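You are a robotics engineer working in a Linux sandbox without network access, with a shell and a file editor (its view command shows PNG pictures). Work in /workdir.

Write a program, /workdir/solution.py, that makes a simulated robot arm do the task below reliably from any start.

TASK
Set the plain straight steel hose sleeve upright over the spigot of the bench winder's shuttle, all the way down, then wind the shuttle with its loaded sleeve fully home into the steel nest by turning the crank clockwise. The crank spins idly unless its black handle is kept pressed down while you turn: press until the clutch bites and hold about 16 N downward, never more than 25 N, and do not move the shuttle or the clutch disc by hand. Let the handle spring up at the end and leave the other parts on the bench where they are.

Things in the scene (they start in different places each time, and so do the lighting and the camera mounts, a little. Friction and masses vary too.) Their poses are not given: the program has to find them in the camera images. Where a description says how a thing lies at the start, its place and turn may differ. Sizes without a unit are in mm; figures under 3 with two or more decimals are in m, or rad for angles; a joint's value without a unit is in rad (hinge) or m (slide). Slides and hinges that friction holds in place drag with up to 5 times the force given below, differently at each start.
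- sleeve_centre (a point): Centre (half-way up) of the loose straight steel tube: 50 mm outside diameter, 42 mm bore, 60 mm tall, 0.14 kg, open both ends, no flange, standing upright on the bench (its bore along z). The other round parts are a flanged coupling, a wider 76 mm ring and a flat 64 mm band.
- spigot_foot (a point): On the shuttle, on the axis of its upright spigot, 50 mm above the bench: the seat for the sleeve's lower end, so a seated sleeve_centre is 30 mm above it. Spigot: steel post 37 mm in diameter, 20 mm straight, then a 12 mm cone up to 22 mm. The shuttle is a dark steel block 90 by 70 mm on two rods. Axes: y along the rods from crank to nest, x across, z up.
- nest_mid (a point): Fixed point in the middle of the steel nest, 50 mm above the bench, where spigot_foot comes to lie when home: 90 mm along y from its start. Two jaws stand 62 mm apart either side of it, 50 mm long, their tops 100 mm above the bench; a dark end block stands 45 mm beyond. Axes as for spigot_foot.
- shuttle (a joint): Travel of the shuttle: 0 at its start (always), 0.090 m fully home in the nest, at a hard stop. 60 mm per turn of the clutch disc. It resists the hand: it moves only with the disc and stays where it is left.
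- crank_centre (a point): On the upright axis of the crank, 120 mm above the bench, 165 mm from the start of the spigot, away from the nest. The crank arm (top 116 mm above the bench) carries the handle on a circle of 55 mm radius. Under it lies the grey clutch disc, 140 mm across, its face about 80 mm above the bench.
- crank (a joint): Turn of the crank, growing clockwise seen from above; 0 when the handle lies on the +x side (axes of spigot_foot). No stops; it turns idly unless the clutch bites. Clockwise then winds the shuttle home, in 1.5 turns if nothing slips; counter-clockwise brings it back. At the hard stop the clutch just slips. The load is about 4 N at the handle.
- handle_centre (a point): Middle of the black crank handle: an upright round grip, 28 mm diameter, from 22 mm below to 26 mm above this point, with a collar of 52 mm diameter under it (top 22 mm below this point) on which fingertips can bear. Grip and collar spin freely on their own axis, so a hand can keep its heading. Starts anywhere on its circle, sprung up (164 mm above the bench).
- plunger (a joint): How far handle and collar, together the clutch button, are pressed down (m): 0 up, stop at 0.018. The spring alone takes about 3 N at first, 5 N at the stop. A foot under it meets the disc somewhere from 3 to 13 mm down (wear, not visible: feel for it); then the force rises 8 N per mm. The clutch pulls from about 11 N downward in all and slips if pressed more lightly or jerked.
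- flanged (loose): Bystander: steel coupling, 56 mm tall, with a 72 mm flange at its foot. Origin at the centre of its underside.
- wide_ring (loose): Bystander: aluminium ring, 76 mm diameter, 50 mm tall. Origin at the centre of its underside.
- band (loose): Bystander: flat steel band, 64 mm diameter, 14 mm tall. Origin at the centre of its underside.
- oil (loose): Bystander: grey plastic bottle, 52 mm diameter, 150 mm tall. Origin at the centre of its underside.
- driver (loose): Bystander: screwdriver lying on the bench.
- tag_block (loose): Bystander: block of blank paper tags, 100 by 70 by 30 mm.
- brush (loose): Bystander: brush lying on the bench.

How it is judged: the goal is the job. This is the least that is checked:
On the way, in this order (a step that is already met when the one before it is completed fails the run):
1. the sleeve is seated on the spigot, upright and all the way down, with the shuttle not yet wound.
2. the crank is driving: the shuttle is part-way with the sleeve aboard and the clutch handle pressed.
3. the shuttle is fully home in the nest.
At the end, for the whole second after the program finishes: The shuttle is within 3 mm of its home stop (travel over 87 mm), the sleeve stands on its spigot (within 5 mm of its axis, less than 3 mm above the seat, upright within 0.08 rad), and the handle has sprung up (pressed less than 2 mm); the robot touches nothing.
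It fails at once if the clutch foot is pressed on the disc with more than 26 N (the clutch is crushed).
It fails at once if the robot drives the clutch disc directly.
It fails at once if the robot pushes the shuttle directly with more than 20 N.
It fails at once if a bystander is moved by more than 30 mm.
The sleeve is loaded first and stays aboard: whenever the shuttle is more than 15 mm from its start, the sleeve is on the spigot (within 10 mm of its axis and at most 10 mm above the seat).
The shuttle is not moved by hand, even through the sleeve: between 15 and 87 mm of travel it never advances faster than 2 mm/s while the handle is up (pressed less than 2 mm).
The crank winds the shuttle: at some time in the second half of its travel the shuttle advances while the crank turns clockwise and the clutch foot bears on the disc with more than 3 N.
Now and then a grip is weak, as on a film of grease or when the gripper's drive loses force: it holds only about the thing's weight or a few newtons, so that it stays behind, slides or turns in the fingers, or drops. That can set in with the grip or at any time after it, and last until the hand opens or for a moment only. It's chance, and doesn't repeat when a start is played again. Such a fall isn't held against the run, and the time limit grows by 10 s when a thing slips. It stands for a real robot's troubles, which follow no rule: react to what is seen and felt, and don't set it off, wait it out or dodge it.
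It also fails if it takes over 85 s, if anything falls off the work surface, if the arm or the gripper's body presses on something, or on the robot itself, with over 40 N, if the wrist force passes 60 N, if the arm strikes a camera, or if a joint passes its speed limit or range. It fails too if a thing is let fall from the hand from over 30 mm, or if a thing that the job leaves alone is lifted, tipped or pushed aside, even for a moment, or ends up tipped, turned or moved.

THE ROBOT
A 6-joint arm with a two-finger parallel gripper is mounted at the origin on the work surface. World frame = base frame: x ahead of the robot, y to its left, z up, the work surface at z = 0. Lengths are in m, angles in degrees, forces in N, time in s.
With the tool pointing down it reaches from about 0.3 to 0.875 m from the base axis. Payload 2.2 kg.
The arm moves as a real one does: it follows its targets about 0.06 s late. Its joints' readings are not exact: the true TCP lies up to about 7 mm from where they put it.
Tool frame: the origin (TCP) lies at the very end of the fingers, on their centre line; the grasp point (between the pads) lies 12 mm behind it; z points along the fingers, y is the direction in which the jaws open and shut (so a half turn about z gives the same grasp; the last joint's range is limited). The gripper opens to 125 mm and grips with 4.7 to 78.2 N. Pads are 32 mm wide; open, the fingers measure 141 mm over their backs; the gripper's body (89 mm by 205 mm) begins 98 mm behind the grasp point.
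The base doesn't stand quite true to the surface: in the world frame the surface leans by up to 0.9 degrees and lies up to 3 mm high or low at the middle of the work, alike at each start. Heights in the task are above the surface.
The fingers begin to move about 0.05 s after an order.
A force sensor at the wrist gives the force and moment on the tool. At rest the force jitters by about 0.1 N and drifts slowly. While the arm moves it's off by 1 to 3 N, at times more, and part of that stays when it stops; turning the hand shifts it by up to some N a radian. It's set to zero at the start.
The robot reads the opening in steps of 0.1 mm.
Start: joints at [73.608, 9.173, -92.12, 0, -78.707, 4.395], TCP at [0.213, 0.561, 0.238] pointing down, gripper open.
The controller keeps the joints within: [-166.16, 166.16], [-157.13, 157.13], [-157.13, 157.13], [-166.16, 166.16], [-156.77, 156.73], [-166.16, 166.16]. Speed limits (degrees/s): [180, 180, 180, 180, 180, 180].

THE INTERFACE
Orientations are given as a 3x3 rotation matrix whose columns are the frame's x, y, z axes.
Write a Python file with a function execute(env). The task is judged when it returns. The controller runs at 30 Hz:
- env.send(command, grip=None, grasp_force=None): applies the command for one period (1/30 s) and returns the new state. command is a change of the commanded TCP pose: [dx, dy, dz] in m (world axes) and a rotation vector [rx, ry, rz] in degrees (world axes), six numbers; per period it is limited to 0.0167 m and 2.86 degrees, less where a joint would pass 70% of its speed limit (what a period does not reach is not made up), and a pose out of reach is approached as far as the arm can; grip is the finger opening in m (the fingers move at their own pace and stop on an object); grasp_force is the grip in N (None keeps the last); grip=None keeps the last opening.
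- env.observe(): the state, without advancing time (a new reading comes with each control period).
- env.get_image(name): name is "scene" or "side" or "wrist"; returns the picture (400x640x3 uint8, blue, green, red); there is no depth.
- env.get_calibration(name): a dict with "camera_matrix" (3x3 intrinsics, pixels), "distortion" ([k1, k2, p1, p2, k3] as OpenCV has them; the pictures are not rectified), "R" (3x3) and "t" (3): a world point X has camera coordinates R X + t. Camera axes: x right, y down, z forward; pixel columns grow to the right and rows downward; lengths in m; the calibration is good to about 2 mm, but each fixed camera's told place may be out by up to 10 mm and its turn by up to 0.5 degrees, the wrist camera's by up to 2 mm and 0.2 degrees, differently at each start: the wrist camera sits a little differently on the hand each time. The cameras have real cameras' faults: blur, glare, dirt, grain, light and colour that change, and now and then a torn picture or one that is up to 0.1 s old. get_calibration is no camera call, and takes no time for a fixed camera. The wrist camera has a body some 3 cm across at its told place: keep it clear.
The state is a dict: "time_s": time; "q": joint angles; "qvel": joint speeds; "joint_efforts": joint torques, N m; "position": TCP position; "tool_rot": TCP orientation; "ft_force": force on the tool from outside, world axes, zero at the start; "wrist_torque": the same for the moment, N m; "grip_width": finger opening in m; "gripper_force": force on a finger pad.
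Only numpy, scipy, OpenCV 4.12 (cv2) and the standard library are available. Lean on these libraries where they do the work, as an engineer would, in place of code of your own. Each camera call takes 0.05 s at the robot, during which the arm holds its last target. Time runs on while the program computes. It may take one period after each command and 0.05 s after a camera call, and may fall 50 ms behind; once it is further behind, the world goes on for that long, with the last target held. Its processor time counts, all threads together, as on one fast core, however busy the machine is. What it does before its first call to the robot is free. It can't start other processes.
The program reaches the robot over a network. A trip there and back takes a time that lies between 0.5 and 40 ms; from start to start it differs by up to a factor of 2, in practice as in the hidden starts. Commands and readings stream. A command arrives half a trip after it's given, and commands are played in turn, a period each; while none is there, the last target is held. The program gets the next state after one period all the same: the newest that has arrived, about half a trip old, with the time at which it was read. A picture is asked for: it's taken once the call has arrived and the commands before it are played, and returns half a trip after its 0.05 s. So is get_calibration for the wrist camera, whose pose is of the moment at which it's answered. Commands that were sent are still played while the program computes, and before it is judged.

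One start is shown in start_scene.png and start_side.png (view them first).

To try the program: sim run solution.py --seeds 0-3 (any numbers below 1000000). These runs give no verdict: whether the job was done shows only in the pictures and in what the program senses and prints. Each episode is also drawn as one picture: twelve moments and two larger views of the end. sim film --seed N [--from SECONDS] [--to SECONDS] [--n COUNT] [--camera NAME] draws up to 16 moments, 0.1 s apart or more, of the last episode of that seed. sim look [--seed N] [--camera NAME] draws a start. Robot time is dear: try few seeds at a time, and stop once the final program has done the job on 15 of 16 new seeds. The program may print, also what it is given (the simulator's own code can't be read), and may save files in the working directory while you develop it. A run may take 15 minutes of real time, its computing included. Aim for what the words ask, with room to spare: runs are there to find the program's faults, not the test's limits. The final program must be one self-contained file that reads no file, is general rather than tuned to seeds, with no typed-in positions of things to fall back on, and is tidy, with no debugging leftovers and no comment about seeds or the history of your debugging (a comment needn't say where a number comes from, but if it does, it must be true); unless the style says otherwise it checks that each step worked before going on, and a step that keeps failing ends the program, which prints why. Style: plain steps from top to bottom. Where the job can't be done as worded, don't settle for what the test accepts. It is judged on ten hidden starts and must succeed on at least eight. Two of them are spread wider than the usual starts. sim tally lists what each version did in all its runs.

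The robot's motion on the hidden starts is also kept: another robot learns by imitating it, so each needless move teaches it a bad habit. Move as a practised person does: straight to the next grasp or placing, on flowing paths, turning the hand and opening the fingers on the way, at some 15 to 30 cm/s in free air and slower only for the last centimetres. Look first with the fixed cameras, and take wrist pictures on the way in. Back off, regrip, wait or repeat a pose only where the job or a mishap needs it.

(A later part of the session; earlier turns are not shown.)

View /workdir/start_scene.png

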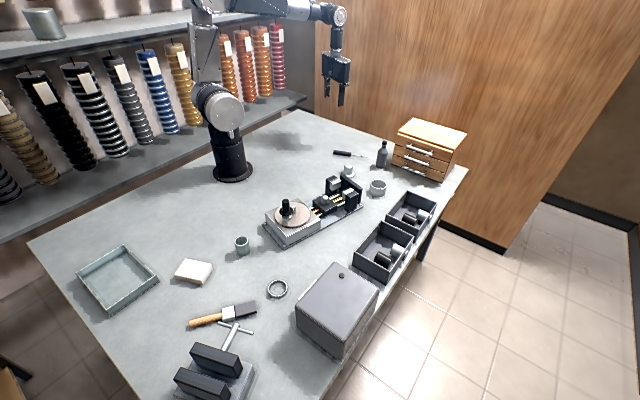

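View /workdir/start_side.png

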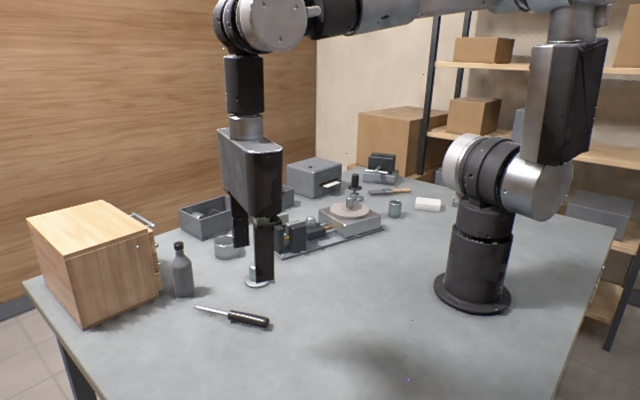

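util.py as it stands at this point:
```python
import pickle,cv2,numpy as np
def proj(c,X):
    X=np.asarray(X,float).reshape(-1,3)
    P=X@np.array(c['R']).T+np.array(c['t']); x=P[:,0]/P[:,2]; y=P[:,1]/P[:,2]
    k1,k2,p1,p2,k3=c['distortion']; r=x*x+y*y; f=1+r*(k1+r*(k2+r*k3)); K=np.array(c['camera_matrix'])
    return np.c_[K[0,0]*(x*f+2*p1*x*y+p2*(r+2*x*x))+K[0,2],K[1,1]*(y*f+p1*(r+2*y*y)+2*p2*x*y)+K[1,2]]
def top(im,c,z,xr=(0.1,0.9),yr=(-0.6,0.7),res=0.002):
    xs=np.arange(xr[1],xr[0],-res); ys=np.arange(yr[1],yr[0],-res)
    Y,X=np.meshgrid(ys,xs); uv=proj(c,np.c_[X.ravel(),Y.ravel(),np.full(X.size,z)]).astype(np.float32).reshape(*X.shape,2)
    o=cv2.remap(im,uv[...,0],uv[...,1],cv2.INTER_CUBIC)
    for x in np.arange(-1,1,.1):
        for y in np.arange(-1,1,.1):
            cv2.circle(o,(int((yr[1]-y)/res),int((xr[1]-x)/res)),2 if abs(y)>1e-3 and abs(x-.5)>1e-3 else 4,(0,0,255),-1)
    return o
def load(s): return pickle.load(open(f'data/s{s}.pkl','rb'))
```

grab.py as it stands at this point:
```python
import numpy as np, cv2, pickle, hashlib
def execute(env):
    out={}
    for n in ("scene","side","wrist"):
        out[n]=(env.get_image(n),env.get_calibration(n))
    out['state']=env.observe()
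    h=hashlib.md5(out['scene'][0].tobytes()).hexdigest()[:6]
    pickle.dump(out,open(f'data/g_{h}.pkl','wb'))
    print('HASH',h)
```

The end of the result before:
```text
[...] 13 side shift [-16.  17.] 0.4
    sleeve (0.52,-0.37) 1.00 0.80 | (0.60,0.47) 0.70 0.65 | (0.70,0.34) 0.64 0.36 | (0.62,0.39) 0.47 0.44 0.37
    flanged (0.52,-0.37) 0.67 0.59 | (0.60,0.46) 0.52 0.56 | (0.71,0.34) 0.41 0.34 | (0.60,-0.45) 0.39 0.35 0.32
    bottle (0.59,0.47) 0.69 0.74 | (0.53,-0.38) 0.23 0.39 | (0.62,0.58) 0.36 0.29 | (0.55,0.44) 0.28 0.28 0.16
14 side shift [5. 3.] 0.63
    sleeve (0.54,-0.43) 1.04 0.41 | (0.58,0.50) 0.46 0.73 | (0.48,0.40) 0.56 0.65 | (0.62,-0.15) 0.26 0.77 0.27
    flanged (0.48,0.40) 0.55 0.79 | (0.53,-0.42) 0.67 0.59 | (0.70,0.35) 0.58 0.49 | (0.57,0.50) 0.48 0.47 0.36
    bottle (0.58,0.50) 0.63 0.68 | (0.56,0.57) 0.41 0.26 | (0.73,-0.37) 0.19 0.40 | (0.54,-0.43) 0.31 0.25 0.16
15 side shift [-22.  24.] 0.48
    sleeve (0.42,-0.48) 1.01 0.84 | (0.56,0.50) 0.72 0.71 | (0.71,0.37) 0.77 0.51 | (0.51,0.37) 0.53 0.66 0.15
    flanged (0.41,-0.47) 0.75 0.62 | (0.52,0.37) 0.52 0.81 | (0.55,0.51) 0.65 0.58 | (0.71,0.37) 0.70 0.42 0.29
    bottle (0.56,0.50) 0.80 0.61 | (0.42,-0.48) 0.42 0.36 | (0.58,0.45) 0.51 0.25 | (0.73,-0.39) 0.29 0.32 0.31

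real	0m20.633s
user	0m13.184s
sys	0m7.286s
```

```bash
cd /workdir; cat > solution.py <<'E'
"""Seat the steel sleeve on the winder's spigot, then crank the shuttle home.

Things are found by matching the edges of simple solid models to the pictures: roughly with the
fixed cameras, exactly with the wrist camera. A pose is (x, y, z, yaw) of a model's origin, which
lies on the bench. Seating and cranking are guided by the wrist force.
"""
import cv2
import numpy as np
from scipy.ndimage import maximum_filter
from scipy.spatial.transform import Rotation

cv2.setNumThreads(1)

MM = 1e-3
DT = 1 / 30
UP = np.array([0.0, 0.0, 1.0])

SPEED = 0.27                # in free air, m/s
TURN_RATE = np.radians(65)  # of the hand, rad/s
SLEEVE_OPENING = 74 * MM
SLEEVE_GRIP = 40.0          # N
HOLD_HEIGHT = 32 * MM       # fingertips above the lower end of the held sleeve
SEAT_HEIGHT = 50 * MM
SPIGOT_TOP = 82 * MM
CRANK_CENTRE = np.array([0, -165, 0]) * MM
CRANK_RADIUS = 55 * MM
COLLAR_TOP = 142 * MM
HANDLE_TOP = 190 * MM
HANDLE_GRIP = 30.0          # N
PRESS = 16.0                # N
CRANK_RATE = 1.5            # rad/s
TRAVEL = 90 * MM
TRAVEL_PER_RAD = 60 * MM / (2 * np.pi)


class Failure(Exception):
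    """A step keeps failing; the message says why."""


def turn(angle):
    c, s = np.cos(angle), np.sin(angle)
    return np.array([[c, -s, 0], [s, c, 0], [0, 0, 1]])


def wrap(angle):
    return (angle + np.pi) % (2 * np.pi) - np.pi


def to_world(pose, points):
    return np.asarray(points) @ turn(pose[3]).T + pose[:3]


def to_local(pose, points):
    return (np.asarray(points) - pose[:3]) @ turn(pose[3])


def at_height(point, z):
    return np.array([point[0], point[1], z])


# ---------------------------------------------------------------- models

class Shape:
    """Boxes (x0, x1, y0, y1, z0, z1) and upright cylinders (x, y, radius, z0, z1[, bore radius]), in mm."""

    def __init__(self, boxes=(), cylinders=(), spacing=8):
        self.boxes = np.reshape(boxes, (-1, 3, 2)) * MM
        self.cylinders = [np.array((*c, 0)[:6]) * MM for c in cylinders]
        self.spacing = spacing * MM
        parts = []
        for (x0, x1), (y0, y1), (z0, z1) in self.boxes:
            corners = [(x0, y0), (x1, y0), (x1, y1), (x0, y1)]
            for a, b in zip(corners, corners[1:] + corners[:1]):
                parts += [self.line((*a, z1), (*b, z1)), self.line((*a, z0), (*b, z0)), self.line((*a, z0), (*a, z1))]
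        for x, y, radius, z0, z1, bore in self.cylinders:
            parts += [self.circle(x, y, z1, radius), self.circle(x, y, z0, radius)]
            if bore:
                parts.append(self.circle(x, y, z1, bore))
        self.creases = np.vstack(parts)
        self.points = self.creases[:, :3]

    def line(self, a, b):
        a, b = np.array(a), np.array(b)
        length = np.linalg.norm(b - a)
        n = int(length / self.spacing)
        u = (np.arange(n)[:, None] + 0.5) / max(n, 1)
        return np.hstack([a + u * (b - a), np.tile((b - a) / length, (n, 1))])

    def circle(self, x, y, z, radius):
        a = np.linspace(0, 2 * np.pi, max(12, int(2 * np.pi * radius / self.spacing)), endpoint=False)
        return np.c_[x + radius * np.cos(a), y + radius * np.sin(a), z + 0 * a, -np.sin(a), np.cos(a), 0 * a]

    def edges(self, eye):
        """Points and tangents of the edges that are seen from eye, all in the shape's frame."""
        parts = [self.creases]
        for x, y, radius, z0, z1, _ in self.cylinders:
            distance = np.hypot(eye[0] - x, eye[1] - y)
            if distance > 0.3 * (eye[2] - z1):
                for side in (-1, 1):
                    a = np.arctan2(eye[1] - y, eye[0] - x) + side * np.arccos(min(1, radius / distance))
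                    foot = (x + radius * np.cos(a), y + radius * np.sin(a))
                    parts.append(self.line((*foot, z0), (*foot, z1)))
        edges = np.vstack(parts)
        edges = edges[~self.hides(edges[:, :3], eye)]
        return edges[:, :3], edges[:, 3:]

    def hides(self, points, eye):
        """For each point: does the shape block its line of sight to eye?"""
        skin = 0.3 * MM
        px, py, pz = start = np.ascontiguousarray(points.T)
        rx, ry, rz = ray = eye[:, None] - start + 1e-9
        low = (self.boxes[..., :1] + skin - start) / ray
        high = (self.boxes[..., 1:] - skin - start) / ray
        hidden = (np.minimum(low, high).max(1).clip(0) < np.maximum(low, high).min(1)).any(0)
        for x, y, radius, z0, z1, _ in self.cylinders:
            enter, leave = np.maximum((z0 - pz) / rz, 0), (z1 - skin - pz) / rz
            t = np.clip(((x - px) * rx + (y - py) * ry) / (rx * rx + ry * ry), enter, leave)
            hidden |= (leave > enter) & ((px + t * rx - x) ** 2 + (py + t * ry - y) ** 2 < (radius - skin) ** 2)
        return hidden


# The winder's origin lies under the spigot's start; y runs from the crank to the nest.
BASE_BOXES = [(-85, 85, -265, 157, 0, 13), (-80, 80, -245, -85, 13, 62)]
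NEST_BOXES = [(-64, 64, 135, 155, 13, 98), (51, 80, 65, 115, 13, 99), (-80, -51, 65, 115, 13, 99),
              (31, 51, 65, 115, 65, 100), (-51, -31, 65, 115, 65, 100)]
SHUTTLE_BOX = (-45, 45, -35, 35, 22, 50)
CRANK_CYLINDERS = [(0, -165, 70, 65, 81), (0, -165, 13, 81, 120)]
SPIGOT_CYLINDERS = [(0, 0, 18.5, 50, 70), (0, 0, 11, 81, 82)]

WINDER = Shape(BASE_BOXES + NEST_BOXES + [SHUTTLE_BOX], CRANK_CYLINDERS + SPIGOT_CYLINDERS, 10)
FRAME = Shape(BASE_BOXES + NEST_BOXES, CRANK_CYLINDERS, 8)
NEST = Shape(NEST_BOXES)
DISC = Shape([], [(0, 0, 70, 65, 81)], 14)
HANDLE = Shape([], [(0, 0, 14, 142, 190), (0, 0, 26, 137, 142)], 4)
SLEEVE = Shape([], [(0, 0, 25, 0, 60, 21)], 6)
RIM = Shape([], [(0, 0, 25, 59.9, 60, 21)], 5)
FLANGED = Shape([], [(0, 0, 36, 0, 7), (0, 0, 22, 7, 56)], 7)
BOTTLE = Shape([], [(0, 0, 26, 0, 100), (0, 0, 11, 120, 150)], 10)


# ---------------------------------------------------------------- seeing

class View:
    """A rectified picture as a field of edge directions, with the robot's own hand blanked out."""

    def __init__(self, image, calibration, state):
        K = np.array(calibration["camera_matrix"], float)
        R, t = np.array(calibration["R"]), np.array(calibration["t"])
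        self.P = K @ np.c_[R, t]
        self.eye = -R.T @ t
        self.grey = cv2.undistort(cv2.cvtColor(image, cv2.COLOR_BGR2GRAY), K, np.array(calibration["distortion"], float))
        smooth = cv2.GaussianBlur(np.sqrt(self.grey.astype(np.float32) + 10), (0, 0), 0.8)
        gx, gy = cv2.Sobel(smooth, cv2.CV_32F, 1, 0), cv2.Sobel(smooth, cv2.CV_32F, 0, 1)
        energy = gx * gx + gy * gy + 1e-6
        noise = 4 * np.median(energy[::4, ::4]) + 0.3
        weight = 1 / np.sqrt(energy * (cv2.GaussianBlur(energy, (0, 0), 2.5) + noise))
        # Doubled angles, so that it does not matter which side of an edge is the darker one.
        self.sharp = cv2.merge([(gx * gx - gy * gy) * weight, 2 * gx * gy * weight])
        self.soft = cv2.GaussianBlur(self.sharp, (0, 0), 1.5)
        self.clear = np.ones(self.grey.shape, np.uint8)
        half = state["grip_width"] / 2 / MM
        for box in [(-18, 18, half - 2, half + 12, -130, 2), (-18, 18, -half - 12, 2 - half, -130, 2),
                    (-25, 25, -104, 104, -190, -128)]:
            corners = np.stack(np.meshgrid(box[:2], box[2:4], box[4:]), -1).reshape(-1, 3) * MM
            self.blank(corners @ state["tool_rot"].T + state["position"])

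    def project(self, points):
        h = points @ self.P[:, :3].T + self.P[:, 3]
        return h[..., :2] / h[..., 2:]

    def blank(self, points):
        hull = cv2.convexHull(self.project(points).astype(np.int32))
        for layer in (self.sharp, self.soft, self.clear):
            cv2.fillConvexPoly(layer, hull, 0)

    def shift(self, offset):
        """Move the camera's assumed place by offset."""
        self.P[:, 3] -= self.P[:, :3] @ offset
        self.eye = self.eye + offset

    def sample(self, layer, points):
        pixels = self.project(points).astype(np.float32)
        return cv2.remap(layer, pixels[None], None, cv2.INTER_LINEAR)[0]

    def match(self, shape, pose, shifts=np.zeros((1, 3)), soft=False):
        """Mean edge evidence for the shape at pose, moved by each of shifts."""
        R = turn(pose[3])
        points, tangents = shape.edges(to_local(pose, self.eye))
        points, tangents = points @ R.T, tangents @ R.T
        du, dv = (self.project(points + pose[:3] + MM * tangents) - self.project(points + pose[:3])).T
        length = np.hypot(du, dv) + 1e-9
        expected = (np.array([dv * dv - du * du, -2 * du * dv]) / (length * length.sum())).T.astype(np.float32)
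        origins = ((pose[:3] + shifts) @ self.P[:, :3].T + self.P[:, 3]).astype(np.float32)
        offsets = (points @ self.P[:, :3].T).astype(np.float32)
        scores = []
        for i in range(0, len(shifts), 256):
            u, v, w = (origins[i:i + 256, k, None] + offsets[:, k] for k in range(3))
            found = cv2.remap(self.soft if soft else self.sharp, u / w, v / w, cv2.INTER_LINEAR)
            scores.append(np.einsum("ij,j", found.reshape(len(u), -1), expected.ravel()))
        return np.concatenate(scores)

    def fit(self, shape, pose, stages):
        """Best pose near the given one, and its score. A stage is (reach mm, step mm, height step mm, yaw step deg)."""
        pose = np.array(pose, float)
        for reach, step, dz, dyaw in stages:
            shifts = grid(reach * MM, step * MM, dz * MM)
            sight = self.eye - to_world(pose, shape.points.mean(0))
            shifts[:, :2] += shifts[:, 2:] * sight[:2] / sight[2]
            yaws = pose[3] + np.radians([-dyaw, 0, dyaw] if dyaw else [0])
            scores = np.array([self.match(shape, np.r_[pose[:3], yaw], shifts, step >= 3) for yaw in yaws])
            i, j = np.unravel_index(scores.argmax(), scores.shape)
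            pose = np.r_[pose[:3] + shifts[j], yaws[i]]
        return pose, scores.max()

    def quality(self, shape, pose):
        """The score of the part of the shape that is in the picture."""
        points, _ = shape.edges(to_local(pose, self.eye))
        return self.match(shape, pose)[0] / max(0.25, self.sample(self.clear, to_world(pose, points)).mean())


def grid(reach, step, dz=0):
    a = np.arange(-round(reach / step), round(reach / step) + 1) * step
    return np.stack(np.meshgrid(a, a, [-dz, 0, dz] if dz else [0], indexing="ij"), -1).reshape(-1, 3)


def look(env, camera, frames=1):
    images = [env.get_image(camera) for _ in range(frames)]
    image = np.mean(images, axis=0, dtype=np.float32).astype(np.uint8) if frames > 1 else images[0]
    return View(image, env.get_calibration(camera), env.observe())


def search(views, shape, centre, tiles, step, count, soft=False, slack=1):
    """The best places for a round shape on an area of tiles x 0.2 m around centre, as (pose, score)."""
    n = round(0.2 / step)
    xs, ys = (c + (np.arange(k * n) - (k * n - 1) / 2) * step for c, k in zip(centre, tiles))
    tile = grid((n - 1) * step / 2, step / 2).reshape(2 * n - 1, 2 * n - 1, 3)[::2, ::2].reshape(-1, 3)
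    total = 0
    for view in views:
        scores = np.block([[view.match(shape, np.array([x, y, 0, 0]), tile, soft).reshape(n, n)
                            for y in ys.reshape(-1, n).mean(1)] for x in xs.reshape(-1, n).mean(1)])
        total = total + maximum_filter(scores, slack) / len(views)
    ranked = cv2.GaussianBlur(total, (0, 0), 0.25 * slack)
    peaks = np.argwhere(ranked == maximum_filter(ranked, round(0.045 / step)))
    peaks = peaks[np.argsort(-ranked[tuple(peaks.T)])[:count]]
    return [(np.array([xs[i], ys[j], 0, 0]), total[i, j]) for i, j in peaks]


WORK_CENTRE, WORK_TILES = (0.52, 0.0), (3, 6)  # the part of the bench within the arm's reach


def find_winder(scene, side):
    """Find the clutch disc, then the way the rest of the winder points from it."""
    found = []
    for disc, _ in search([scene, side], DISC, WORK_CENTRE, WORK_TILES, 8 * MM, 5, soft=True):
        poses = [np.r_[disc[:3] - turn(yaw) @ CRANK_CENTRE, yaw] for yaw in np.radians(np.arange(0, 360, 8))]
        pose = max(poses, key=lambda p: scene.match(WINDER, p, grid(8 * MM, 8 * MM), soft=True).max())
        found.append(scene.fit(WINDER, pose, [(16, 4, 0, 3), (8, 4, 0, 2), (4, 2, 0, 1), (2, 1, 0, 0.5)]))
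        if found[-1][1] > 0.4:
            break
    winder, score = max(found, key=lambda f: f[1])
    print("winder", winder, score)
    return winder if score > 0.28 else None


def handle_pose(winder, angle):
    return np.r_[to_world(winder, CRANK_CENTRE + turn(angle) @ [CRANK_RADIUS, 0, 0]), 0]


def find_handle(views, winder, slack):
    """The best place for the handle on its circle."""
    poses = [handle_pose(winder, a) for a in np.radians(np.arange(0, 360, 4))]
    scores = [sum(v.match(HANDLE, p, grid(slack, slack / 2)).max() for v in views) for p in poses]
    print("handle", poses[np.argmax(scores)], max(scores))
    return poses[np.argmax(scores)]


def on_winder(winder, point):
    x, y, _ = to_local(winder, point[:3]) / MM
    return abs(x) < 100 and -280 < y < 170


def sleeve_places(views, winder):
    """Places to look for the sleeve, the likeliest first, as (pose, how far off it may be)."""
    def score(shape, pose):
        return np.mean([v.match(shape, pose, grid(12 * MM, 3 * MM)).max() for v in views])

    sure, unsure = [], []
    for pose, _ in search(views, SLEEVE, WORK_CENTRE, WORK_TILES, 4 * MM, 10, slack=5):
        if on_winder(winder, pose) or not 0.3 < np.hypot(*pose[:2]) < 0.82:
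            continue
        own, rival = score(SLEEVE, pose), max(score(FLANGED, pose), score(BOTTLE, pose))
        print("  cand", pose[:2], round(own, 2), round(rival, 2))
        if own > 0.72 and own > rival + 0.1:
            sure.append(pose)
        elif own > 0.45 and own > rival - 0.1:
            unsure.append(pose)
    # The bench that the nest hides from the scene camera.
    bench = to_world(winder, grid(0.3, 0.01) + 30 * MM * UP)
    hidden = bench[NEST.hides(to_local(winder, bench), to_local(winder, views[0].eye))]
    hidden = [p for p in hidden if not on_winder(winder, p)]
    blind = [np.r_[np.mean(hidden, axis=0)[:2], 0, 0]] if hidden else []
    return sure + blind + unsure[:3]


def sleeve_in(view, around):
    """The upright sleeve as the wrist camera sees it near a place, or None."""
    for guess, _ in search([view], RIM, around[:2], (2, 2), 4 * MM, 3, soft=True):
        pose, _ = view.fit(SLEEVE, guess, [(6, 1.5, 6, 0), (2, 1, 4, 0), (1, 0.5, 2, 0), (1, 0.5, 1, 0)])
        own = view.quality(SLEEVE, pose)
        rival = view.quality(FLANGED, view.fit(FLANGED, pose, [(6, 1.5, 6, 0), (2, 1, 3, 0)])[0])
        print("  wrist sleeve", pose[:3], round(own, 2), round(rival, 2))
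        if own > 0.6 and own > rival + 0.15:
            return pose
    return None


WRIST_STAGES = [(21, 3, 0, 1.5), (6, 3, 6, 1), (3, 1.5, 4, 0.6), (1, 1, 2, 0.4), (1, 0.5, 1, 0.2)]


# ---------------------------------------------------------------- moving

def pointing_down(heading):
    return Rotation.from_matrix(turn(heading) @ np.diag([1, -1, -1]))


class Arm:
    """Keeps the commanded pose and moves it along smooth paths."""

    def __init__(self, env):
        self.env = env
        self.state = env.observe()
        self.target = np.array(self.state["position"])
        self.rotation = Rotation.from_matrix(self.state["tool_rot"])
        self.bias = np.zeros(3)

    @property
    def force(self):
        return self.state["ft_force"] - self.bias

    @property
    def heading(self):
        jaws = self.rotation.as_matrix()[:, 1]
        return np.arctan2(jaws[0], -jaws[1])

    def step(self, target, rotation=None, **grip):
        rotation = self.rotation if rotation is None else rotation
        spin = (rotation * self.rotation.inv()).as_rotvec(degrees=True)
        self.state = self.env.send(np.r_[target - self.target, spin], **grip)
        self.target, self.rotation = np.array(target), rotation

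    def path(self, legs, rotation=None, turning=0):
        """Poses, one a period, along legs (point, speed) with corners and ends rounded off.

        The hand turns to rotation during the leg numbered turning.
        """
        start = self.rotation
        spin = np.zeros(3) if rotation is None else (rotation * start.inv()).as_rotvec()
        knots, times = [np.r_[self.target, 0]], [0]
        for i, (point, speed) in enumerate(legs):
            turn_time = np.linalg.norm(spin) / TURN_RATE if i == turning else 0
            times.append(times[-1] + max(np.linalg.norm(point - knots[-1][:3]) / speed, turn_time, 1e-3))
            knots.append(np.r_[point, i >= turning])
        window = np.hanning(13)[1:-1]
        clock = np.arange(2 - len(window), times[-1] / DT + len(window)) * DT
        samples = [np.convolve(np.interp(clock, times, k), window / window.sum(), "valid") for k in np.transpose(knots)]
        for sample in np.transpose(samples):
            yield sample[:3], Rotation.from_rotvec(sample[3] * spin) * start

    def move(self, legs, rotation=None, turning=0, **grip):
        for point, attitude in self.path(legs, rotation, turning):
            self.step(point, attitude, **grip)

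    def settle(self):
        """Let the arm catch up with its target."""
        for _ in range(10):
            self.step(self.target)
            if np.abs(self.state["qvel"]).max() < 1.5:
                break

    def tare(self):
        self.state = self.env.observe()
        self.bias = np.array(self.state["ft_force"])

    def grip(self, opening, force=None):
        """Move the fingers and wait until they are there or stopped by something; gives the width."""
        for i in range(45):
            before = self.state["grip_width"]
            self.step(self.target, grip=opening, grasp_force=force)
            width = self.state["grip_width"]
            if abs(width - opening) < 3 * MM or (i > 5 and abs(width - before) < 0.15 * MM):
                break
        return width

    def look(self):
        self.settle()
        view = look(self.env, "wrist")
        self.tare()
        return view


def clear_height(start, end, handle, hanging=0.0):
    """Fingertip height at which the way from start to end is free; hanging is what sticks out below them."""
    way = np.linspace(start[:2], end[:2], 30)
    passes_handle = np.linalg.norm(way - handle[:2], axis=1).min() < 0.095
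    return hanging + (HANDLE_TOP + 25 * MM if passes_handle else 0.135)


def free_heading(sleeve, obstacles, preferred):
    """The heading nearest to the preferred one at which fingers and gripper body clear the obstacles."""
    def gap(points, half_x, half_y):
        return np.hypot(*(np.abs(points[:, :2]) - (half_x, half_y)).clip(0).T).min(initial=1.0)

    def cost(heading):
        points = to_local(np.r_[sleeve[:3], heading], obstacles)
        fingers = gap(points[points[:, 2] > HOLD_HEIGHT - 12 * MM], 16 * MM, SLEEVE_OPENING / 2 + 10 * MM)
        body = gap(points[points[:, 2] > HOLD_HEIGHT + 95 * MM], 45 * MM, 103 * MM)
        return abs(heading - preferred) + 200 * (max(0, 20 * MM - fingers) + max(0, 25 * MM - body))

    bearing = np.arctan2(sleeve[1], sleeve[0])
    headings = preferred + np.radians(np.arange(-120, 121, 5))
    return min(headings[np.abs(headings - bearing) < np.radians(150)], key=cost)


# ---------------------------------------------------------------- the steps

def survey(env):
    """From the fixed cameras: the winder, its handle and the pictures they were found in."""
    for _ in range(3):
        scene, side = look(env, "scene", 2), look(env, "side", 2)
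        winder = find_winder(scene, side)
        if winder is not None:
            seen, _ = side.fit(WINDER, winder, [(48, 4, 0, 0), (4, 2, 0, 0)])
            side.shift(winder[:3] - seen[:3])
            return winder, find_handle([scene, side], winder, 4 * MM), [scene, side]
    raise Failure("the fixed cameras do not show the winder")


def pick_sleeve(arm, views, winder, handle, heading):
    """Fly to the sleeve, make sure of it with the wrist camera and grip it."""
    obstacles = np.vstack([to_world(winder, WINDER.points), to_world(handle, HANDLE.points)])
    for place in sleeve_places(views, winder):
        (bottle, score), = search(views, BOTTLE, place[:2], (2, 2), 5 * MM, 1, slack=3)
        print("bottle", bottle, score)
        around = np.vstack([obstacles, to_world(bottle, BOTTLE.points)]) if score > 0.45 else obstacles
        height = max(0.18, clear_height(arm.target, place, handle))
        legs = [(at_height(place, height), SPEED)]
        if arm.target[2] < height - 10 * MM:
            legs.insert(0, (at_height(arm.target, height), SPEED))
        arm.move(legs, pointing_down(free_heading(place, around, heading)), len(legs) - 1, grip=0.125)
        sleeve = sleeve_in(arm.look(), place)
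        if sleeve is not None:
            break
    else:
        raise Failure("no upright sleeve is to be seen")
    grasp = sleeve[:3] + HOLD_HEIGHT * UP
    arm.move([(at_height(grasp, 0.125), SPEED), (grasp + 25 * MM * UP, 0.2), (grasp, 0.1)],
             pointing_down(free_heading(sleeve, around, arm.heading)), grip=SLEEVE_OPENING)
    width = arm.grip(0, SLEEVE_GRIP)
    print("gripped", width, arm.force)
    return abs(width - 50 * MM) < 4 * MM


def seat_sleeve(arm, winder, handle, heading):
    """Carry the held sleeve to the spigot and push it down onto its seat. Gives the refined winder pose."""
    height = clear_height(arm.target, winder, handle, HOLD_HEIGHT)
    above = at_height(winder, max(height, 0.2))
    arm.move([(at_height(arm.target, height), SPEED), (above, SPEED)], pointing_down(heading), 1)
    view = arm.look()
    tcp = arm.state["position"]
    held, _ = view.fit(RIM, np.r_[tcp - HOLD_HEIGHT * UP, 0], [(9, 1, 8, 0), (2, 0.5, 4, 0), (1, 0.5, 2, 0), (0.5, 0.25, 1, 0)])
    print("held", (held[:3] - tcp) / MM, view.quality(RIM, held), arm.state["grip_width"])
    view.blank(to_world(held, SLEEVE.points * 1.1))
    winder, _ = view.fit(WINDER, winder, WRIST_STAGES)
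    print("winder", winder, view.quality(WINDER, winder))
    seat = winder[:3] + SEAT_HEIGHT * UP + tcp - held[:3]
    entry = seat + (SPIGOT_TOP - SEAT_HEIGHT + 8 * MM) * UP
    for point, _ in arm.path([(entry + 40 * MM * UP, SPEED), (entry, 0.15), (seat, 0.04)]):
        arm.step(point)
        if point[2] < entry[2] - 3 * MM:
            break
    pushing = 0
    for _ in range(120):
        force = arm.force
        depth = arm.state["position"][2] - seat[2]
        speed = 0.04 if depth > 12 * MM else 0.015
        sideways = force[:2] - np.clip(force[:2], -1, 1)
        velocity = np.r_[np.clip(1.0 * MM * sideways, -0.015, 0.015), -speed * np.clip(1 - force[2] / 6, -0.3, 1)]
        arm.step(arm.target + velocity * DT)
        pushing = pushing + 1 if force[2] > 4 else 0
        if (pushing >= 3 and depth < 10 * MM) or depth < -12 * MM:
            break
    print("seated", depth / MM, arm.force, (arm.target - seat) / MM)
    arm.grip(SLEEVE_OPENING)
    return winder


def wind(arm, winder, handle, remaining):
    """Take the handle, press it until the clutch bites and turn it clockwise for the remaining travel."""
    height = HANDLE_TOP + 30 * MM
    arm.move([(at_height(arm.target, height - 15 * MM), SPEED), (at_height(handle, height + 10 * MM), SPEED)], grip=0.1)
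    view = arm.look()
    winder, _ = view.fit(FRAME, winder, WRIST_STAGES[1:])
    print("frame", winder, view.quality(FRAME, winder))
    handle, _ = view.fit(HANDLE, find_handle([view], winder, 2 * MM), [(3, 1, 3, 0), (1, 0.5, 2, 0), (1, 0.5, 1, 0)])
    spoke = at_height(handle[:3] - to_world(winder, CRANK_CENTRE), 0)
    print("handle", handle, view.quality(HANDLE, handle), np.linalg.norm(spoke))
    collar = handle[:3] + COLLAR_TOP * UP
    for point, _ in arm.path([(collar + 60 * MM * UP, 0.15), (collar + 8 * MM * UP, 0.1), (collar - 12 * MM * UP, 0.015)]):
        arm.step(point, grip=34 * MM if point[2] < collar[2] + 45 * MM else 55 * MM, grasp_force=10)
        if arm.force[2] > 2.5 and point[2] < collar[2] + 7 * MM:
            break
    print("touch", (arm.state["position"] - collar) / MM, arm.force)
    angle = np.arctan2(spoke[1], spoke[0])
    centre = arm.target - turn(angle) @ [CRANK_RADIUS, 0, 0]
    goal = remaining / TRAVEL_PER_RAD + np.radians(60)
    turned = rate = 0.0
    for _ in range(600):
        force = arm.force
        outward = turn(angle)[:, 0]
        wanted = min(CRANK_RATE, np.sqrt(2 * 2.0 * (goal - turned))) if force[2] > 13 else 0
        rate += np.clip(wanted - rate, -4 * DT, 2 * DT)
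        angle -= rate * DT
        turned += rate * DT
        centre = centre + DT * (0.4 * MM * (force @ outward) * outward + 0.5 * MM * (force[2] - PRESS) * UP)
        arm.step(centre + turn(angle) @ [CRANK_RADIUS, 0, 0], grip=0, grasp_force=HANDLE_GRIP)
        if turned >= goal:
            break
    print("wound", arm.state["time_s"])
    for point, _ in arm.path([(at_height(arm.target, collar[2] + 2 * MM), 0.05), (at_height(arm.target, height), 0.2),
                              (at_height(to_world(winder, [0, 0.04, 0]), height + 10 * MM), SPEED)]):
        arm.step(point, grip=0.1)
    view = arm.look()
    winder, _ = view.fit(FRAME, winder, WRIST_STAGES[1:])
    top = np.r_[to_world(winder, [0, TRAVEL / 2, SEAT_HEIGHT]), 0]
    sleeve, _ = view.fit(RIM, top, [(51, 3, 0, 0), (3, 1, 3, 0), (1, 0.5, 2, 0), (1, 0.5, 1, 0)])
    print("end", to_local(winder, sleeve[:3]) / MM, view.quality(RIM, sleeve), view.quality(FRAME, winder))


def execute(env):
    arm = Arm(env)
    winder, handle, views = survey(env)
    heading = arm.heading + wrap(2 * (winder[3] + np.pi / 2 - arm.heading)) / 2
    pick_sleeve(arm, views, winder, handle, heading)
    winder = seat_sleeve(arm, winder, handle, heading)
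    wind(arm, winder, handle, TRAVEL)
E
cat > tail.py <<'E'

import pickle, hashlib, traceback, builtins
np.set_printoptions(precision=4,suppress=True,linewidth=160)
_execute=execute
class Rec:
    def __init__(s,env): s.e=env; s.shots=[]; s.log=[]
    def send(s,c,**k):
        st=s.e.send(c,**k); s.log.append((np.array(c),k,st)); return st
    def observe(s): return s.e.observe()
    def get_image(s,n):
        im=s.e.get_image(n); s.shots.append([n,im,None,s.e.observe()]); return im
    def get_calibration(s,n):
        c=s.e.get_calibration(n)
        for x in s.shots:
            if x[0]==n and x[2] is None: x[2]=c
        return c
def execute(env):
    r=Rec(env); global print
    print=lambda *a: builtins.print('%5.2f'%env.observe()['time_s'],*a)
    try: _execute(r)
    except Exception: builtins.print(traceback.format_exc())
    h=hashlib.md5(r.shots[0][1].tobytes()).hexdigest()[:6]
    pickle.dump((r.shots,r.log),open(f'data/g_{h}.pkl','wb')); builtins.print('HASH',h)
E
cat > t4.py <<'E'
import solution as S, numpy as np, time
from util import load
np.set_printoptions(precision=3,suppress=True)
class Env:
    def __init__(s,d): s.d=d
    def get_image(s,n): return s.d[n][0]
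    def get_calibration(s,n): return s.d[n][1]
    def observe(s): return s.d['state']
for s in range(16):
    print('==',s); t=time.process_time(); w,h,v=S.survey(Env(load(s))); t1=time.process_time(); p=S.sleeve_places(v,w); print(np.array(p)[:,:2].round(2).tolist(),round(t1-t,2),round(time.process_time()-t1,2))
E
python3 t4.py
```

```text
== 0
winder [0.598 0.147 0.    5.986] 0.5509112
handle [ 0.596 -0.041  0.     0.   ] 0.9828644
  cand [ 0.53  -0.222] 1.03 0.64
  cand [0.606 0.494] 0.55 0.62
  cand [0.698 0.362] 0.53 0.43
  cand [ 0.586 -0.21 ] 0.45 0.21
  cand [0.386 0.414] 0.41 0.28
  cand [0.51 0.37] 0.4 0.51
  cand [ 0.53  -0.298] 0.35 0.14
[[0.53, -0.22], [0.59, 0.34], [0.61, 0.49], [0.7, 0.36]] 0.57 0.29
== 1
winder [0.545 0.145 0.    0.271] 0.6380536
handle [ 0.644 -0.011  0.     0.   ] 1.2115881
  cand [0.614 0.482] 0.62 0.62
  cand [ 0.522 -0.358] 0.55 0.68
  cand [0.654 0.342] 0.48 0.44
  cand [0.678 0.446] 0.5 0.21
  cand [0.454 0.338] 0.46 0.33
  cand [ 0.666 -0.454] 0.42 0.32
  cand [0.374 0.414] 0.46 0.21
[[0.46, 0.34], [0.61, 0.48], [0.65, 0.34], [0.68, 0.45]] 0.54 0.29
== 2
winder [0.535 0.137 0.    6.039] 0.66784585
handle [0.514 0.028 0.    0.   ] 1.2898041
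  cand [ 0.482 -0.322] 1.01 0.75
  cand [0.702 0.338] 0.58 0.48
  cand [0.57  0.494] 0.58 0.64
  cand [ 0.466 -0.378] 0.46 0.32
  cand [0.47 0.41] 0.4 0.5
  cand [0.734 0.242] 0.38 0.25
  cand [ 0.602 -0.186] 0.36 0.18
[[0.48, -0.32], [0.51, 0.33], [0.7, 0.34], [0.57, 0.49], [0.47, -0.38]] 0.54 0.33
== 3
winder [0.463 0.103 0.    0.044] 0.59421146
handle [ 0.478 -0.116  0.     0.   ] 1.2713076
  cand [ 0.43  -0.286] 1.0 0.68
  cand [0.682 0.334] 0.55 0.44
  cand [0.618 0.474] 0.51 0.58
  cand [0.602 0.522] 0.47 0.26
  cand [0.358 0.426] 0.43 0.18
  cand [0.474 0.482] 0.42 0.1
  cand [0.574 0.442] 0.39 0.33
[[0.43, -0.29], [0.4, 0.29], [0.68, 0.33], [0.62, 0.47], [0.6, 0.52]] 0.54 0.29
== 4
winder [0.627 0.121 0.    6.021] 0.6751056
handle [ 0.535 -0.062  0.     0.   ] 1.2123414
  cand [0.498 0.358] 0.75 0.45
  cand [0.55  0.462] 0.57 0.64
  cand [ 0.47 -0.33] 0.47 0.69
  cand [ 0.446 -0.382] 0.37 0.17
  cand [0.534 0.518] 0.36 0.27
  cand [ 0.626 -0.418] 0.39 0.33
  cand [0.31 0.45] 0.34 0.2
  cand [ 0.522 -0.286] 0.33 0.13
[[0.5, 0.36], [0.61, 0.31], [0.55, 0.46]] 0.54 0.26
== 5
winder [0.646 0.01  0.    6.152] 0.56879383
handle [ 0.576 -0.128  0.     0.   ] 1.2459459
  cand [0.41  0.386] 0.76 0.59
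  cand [0.55  0.446] 0.64 0.71
  cand [0.69  0.294] 0.64 0.37
  cand [ 0.766 -0.134] 0.46 0.27
  cand [0.59  0.362] 0.43 0.28
  cand [ 0.522 -0.342] 0.42 0.66
  cand [0.61  0.414] 0.42 0.27
  cand [0.346 0.446] 0.44 0.19
  cand [ 0.546 -0.37 ] 0.39 0.25
[[0.41, 0.39], [0.62, 0.2], [0.55, 0.45], [0.69, 0.29], [0.77, -0.13]] 0.48 0.29
== 6
winder [0.513 0.131 0.    6.196] 0.59667706
handle [ 0.525 -0.081  0.     0.   ] 1.5502542
  cand [0.542 0.526] 0.56 0.69
  cand [ 0.502 -0.302] 0.54 0.67
  cand [0.39  0.418] 0.49 0.34
  cand [ 0.614 -0.446] 0.39 0.32
  cand [ 0.586 -0.498] 0.4 0.24
  cand [0.678 0.318] 0.37 0.45
  cand [0.598 0.502] 0.37 0.14
[[0.48, 0.33], [0.39, 0.42]] 0.52 0.3
== 7
winder [0.57  0.172 0.    6.117] 0.63727283
handle [ 0.517 -0.039  0.     0.   ] 1.2984753
  cand [0.378 0.286] 0.97 0.64
  cand [ 0.45  -0.362] 0.52 0.72
  cand [0.554 0.494] 0.54 0.64
  cand [0.726 0.374] 0.52 0.35
  cand [ 0.686 -0.37 ] 0.52 0.38
  cand [ 0.474 -0.398] 0.44 0.29
  cand [0.666 0.35 ] 0.42 0.2
  cand [ 0.642 -0.466] 0.41 0.29
[[0.38, 0.29], [0.54, 0.37], [0.73, 0.37], [0.69, -0.37]] 0.51 0.3
== 8
winder [0.552 0.134 0.    0.157] 0.69365686
handle [ 0.531 -0.     0.     0.   ] 1.5815203
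  cand [0.594 0.454] 0.57 0.62
  cand [0.718 0.318] 0.56 0.38
  cand [ 0.446 -0.33 ] 0.5 0.61
  cand [0.482 0.358] 0.44 0.25
  cand [ 0.666 -0.138] 0.36 0.21
[[0.48, 0.32], [0.59, 0.45], [0.72, 0.32]] 0.5 0.28
== 9
winder [0.492 0.014 0.    0.157] 0.7030876
handle [ 0.464 -0.138  0.     0.   ] 0.812273
  cand [ 0.39  -0.198] 0.89 0.61
  cand [0.646 0.306] 0.64 0.46
  cand [0.598 0.49 ] 0.57 0.65
  cand [ 0.686 -0.37 ] 0.38 0.43
  cand [0.642 0.402] 0.38 0.26
[[0.39, -0.2], [0.42, 0.2], [0.65, 0.31], [0.6, 0.49]] 0.47 0.24
== 10
winder [0.584 0.081 0.    6.065] 0.7333673
handle [ 0.599 -0.059  0.     0.   ] 0.8219557
  cand [ 0.566 -0.254] 0.86 0.48
  cand [0.566 0.462] 0.72 0.8
  cand [0.686 0.334] 0.5 0.4
  cand [0.594 0.386] 0.47 0.2
  cand [0.622 0.43 ] 0.47 0.29
  cand [0.494 0.506] 0.4 0.24
  cand [ 0.598 -0.426] 0.41 0.32
[[0.57, -0.25], [0.56, 0.27], [0.57, 0.46], [0.69, 0.33], [0.59, 0.39]] 0.49 0.3
== 11
winder [0.53  0.135 0.    5.986] 0.7069397
handle [ 0.427 -0.026  0.     0.   ] 1.4589124
  cand [ 0.378 -0.282] 0.89 0.61
  cand [0.55  0.454] 0.62 0.7
  cand [0.722 0.342] 0.57 0.3
  cand [ 0.454 -0.298] 0.49 0.24
  cand [0.662 0.454] 0.47 0.21
  cand [ 0.57  -0.454] 0.42 0.27
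  cand [ 0.658 -0.394] 0.44 0.34
  cand [0.47  0.294] 0.39 0.25
  cand [0.65  0.294] 0.38 0.26
[[0.38, -0.28], [0.51, 0.33], [0.55, 0.45], [0.72, 0.34], [0.45, -0.3]] 0.54 0.29
== 12
winder [0.614 0.099 0.    6.082] 0.6796839
handle [ 0.531 -0.085  0.     0.   ] 1.2740219
  cand [ 0.486 -0.37 ] 0.82 0.66
  cand [0.578 0.466] 0.6 0.67
  cand [0.606 0.39 ] 0.48 0.25
  cand [0.726 0.306] 0.49 0.36
  cand [0.434 0.026] 0.43 0.45
  cand [0.41  0.418] 0.4 0.12
  cand [0.538 0.246] 0.35 0.24
[[0.49, -0.37], [0.6, 0.29], [0.58, 0.47], [0.61, 0.39], [0.73, 0.31]] 0.49 0.29
== 13
winder [0.638 0.074 0.    6.126] 0.61897516
handle [ 0.562 -0.11   0.     0.   ] 1.3520379
  cand [ 0.522 -0.374] 0.89 0.64
  cand [0.594 0.462] 0.68 0.74
  cand [0.702 0.342] 0.51 0.39
  cand [0.626 0.39 ] 0.47 0.29
  cand [ 0.562 -0.446] 0.41 0.08
  cand [0.666 0.474] 0.41 0.21
  cand [0.654 0.434] 0.4 0.15
[[0.52, -0.37], [0.61, 0.27], [0.59, 0.46], [0.7, 0.34], [0.63, 0.39]] 0.52 0.29
== 14
winder [0.476 0.125 0.    0.218] 0.65801907
handle [ 0.563 -0.017  0.     0.   ] 0.79313564
  cand [ 0.538 -0.426] 0.73 0.65
  cand [0.582 0.498] 0.6 0.65
  cand [0.478 0.398] 0.61 0.69
  cand [0.694 0.338] 0.58 0.54
  cand [ 0.618 -0.146] 0.51 0.26
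  cand [ 0.702 -0.35 ] 0.47 0.42
  cand [0.642 0.466] 0.47 0.22
  cand [0.606 0.426] 0.43 0.19
  cand [ 0.646 -0.426] 0.37 0.33
[[0.39, 0.31], [0.54, -0.43], [0.58, 0.5], [0.48, 0.4]] 0.6 0.33
== 15
winder [0.575 0.054 0.    6.004] 0.7058216
handle [ 0.585 -0.101  0.     0.   ] 1.1309444
  cand [ 0.422 -0.478] 0.94 0.68
  cand [0.562 0.502] 0.75 0.73
  cand [0.71 0.37] 0.67 0.59
  cand [0.514 0.366] 0.6 0.67
  cand [ 0.706 -0.374] 0.43 0.3
  cand [ 0.282 -0.49 ] 0.39 0.37
[[0.42, -0.48], [0.56, 0.25], [0.56, 0.5], [0.71, 0.37], [0.51, 0.37]] 0.6 0.31
```

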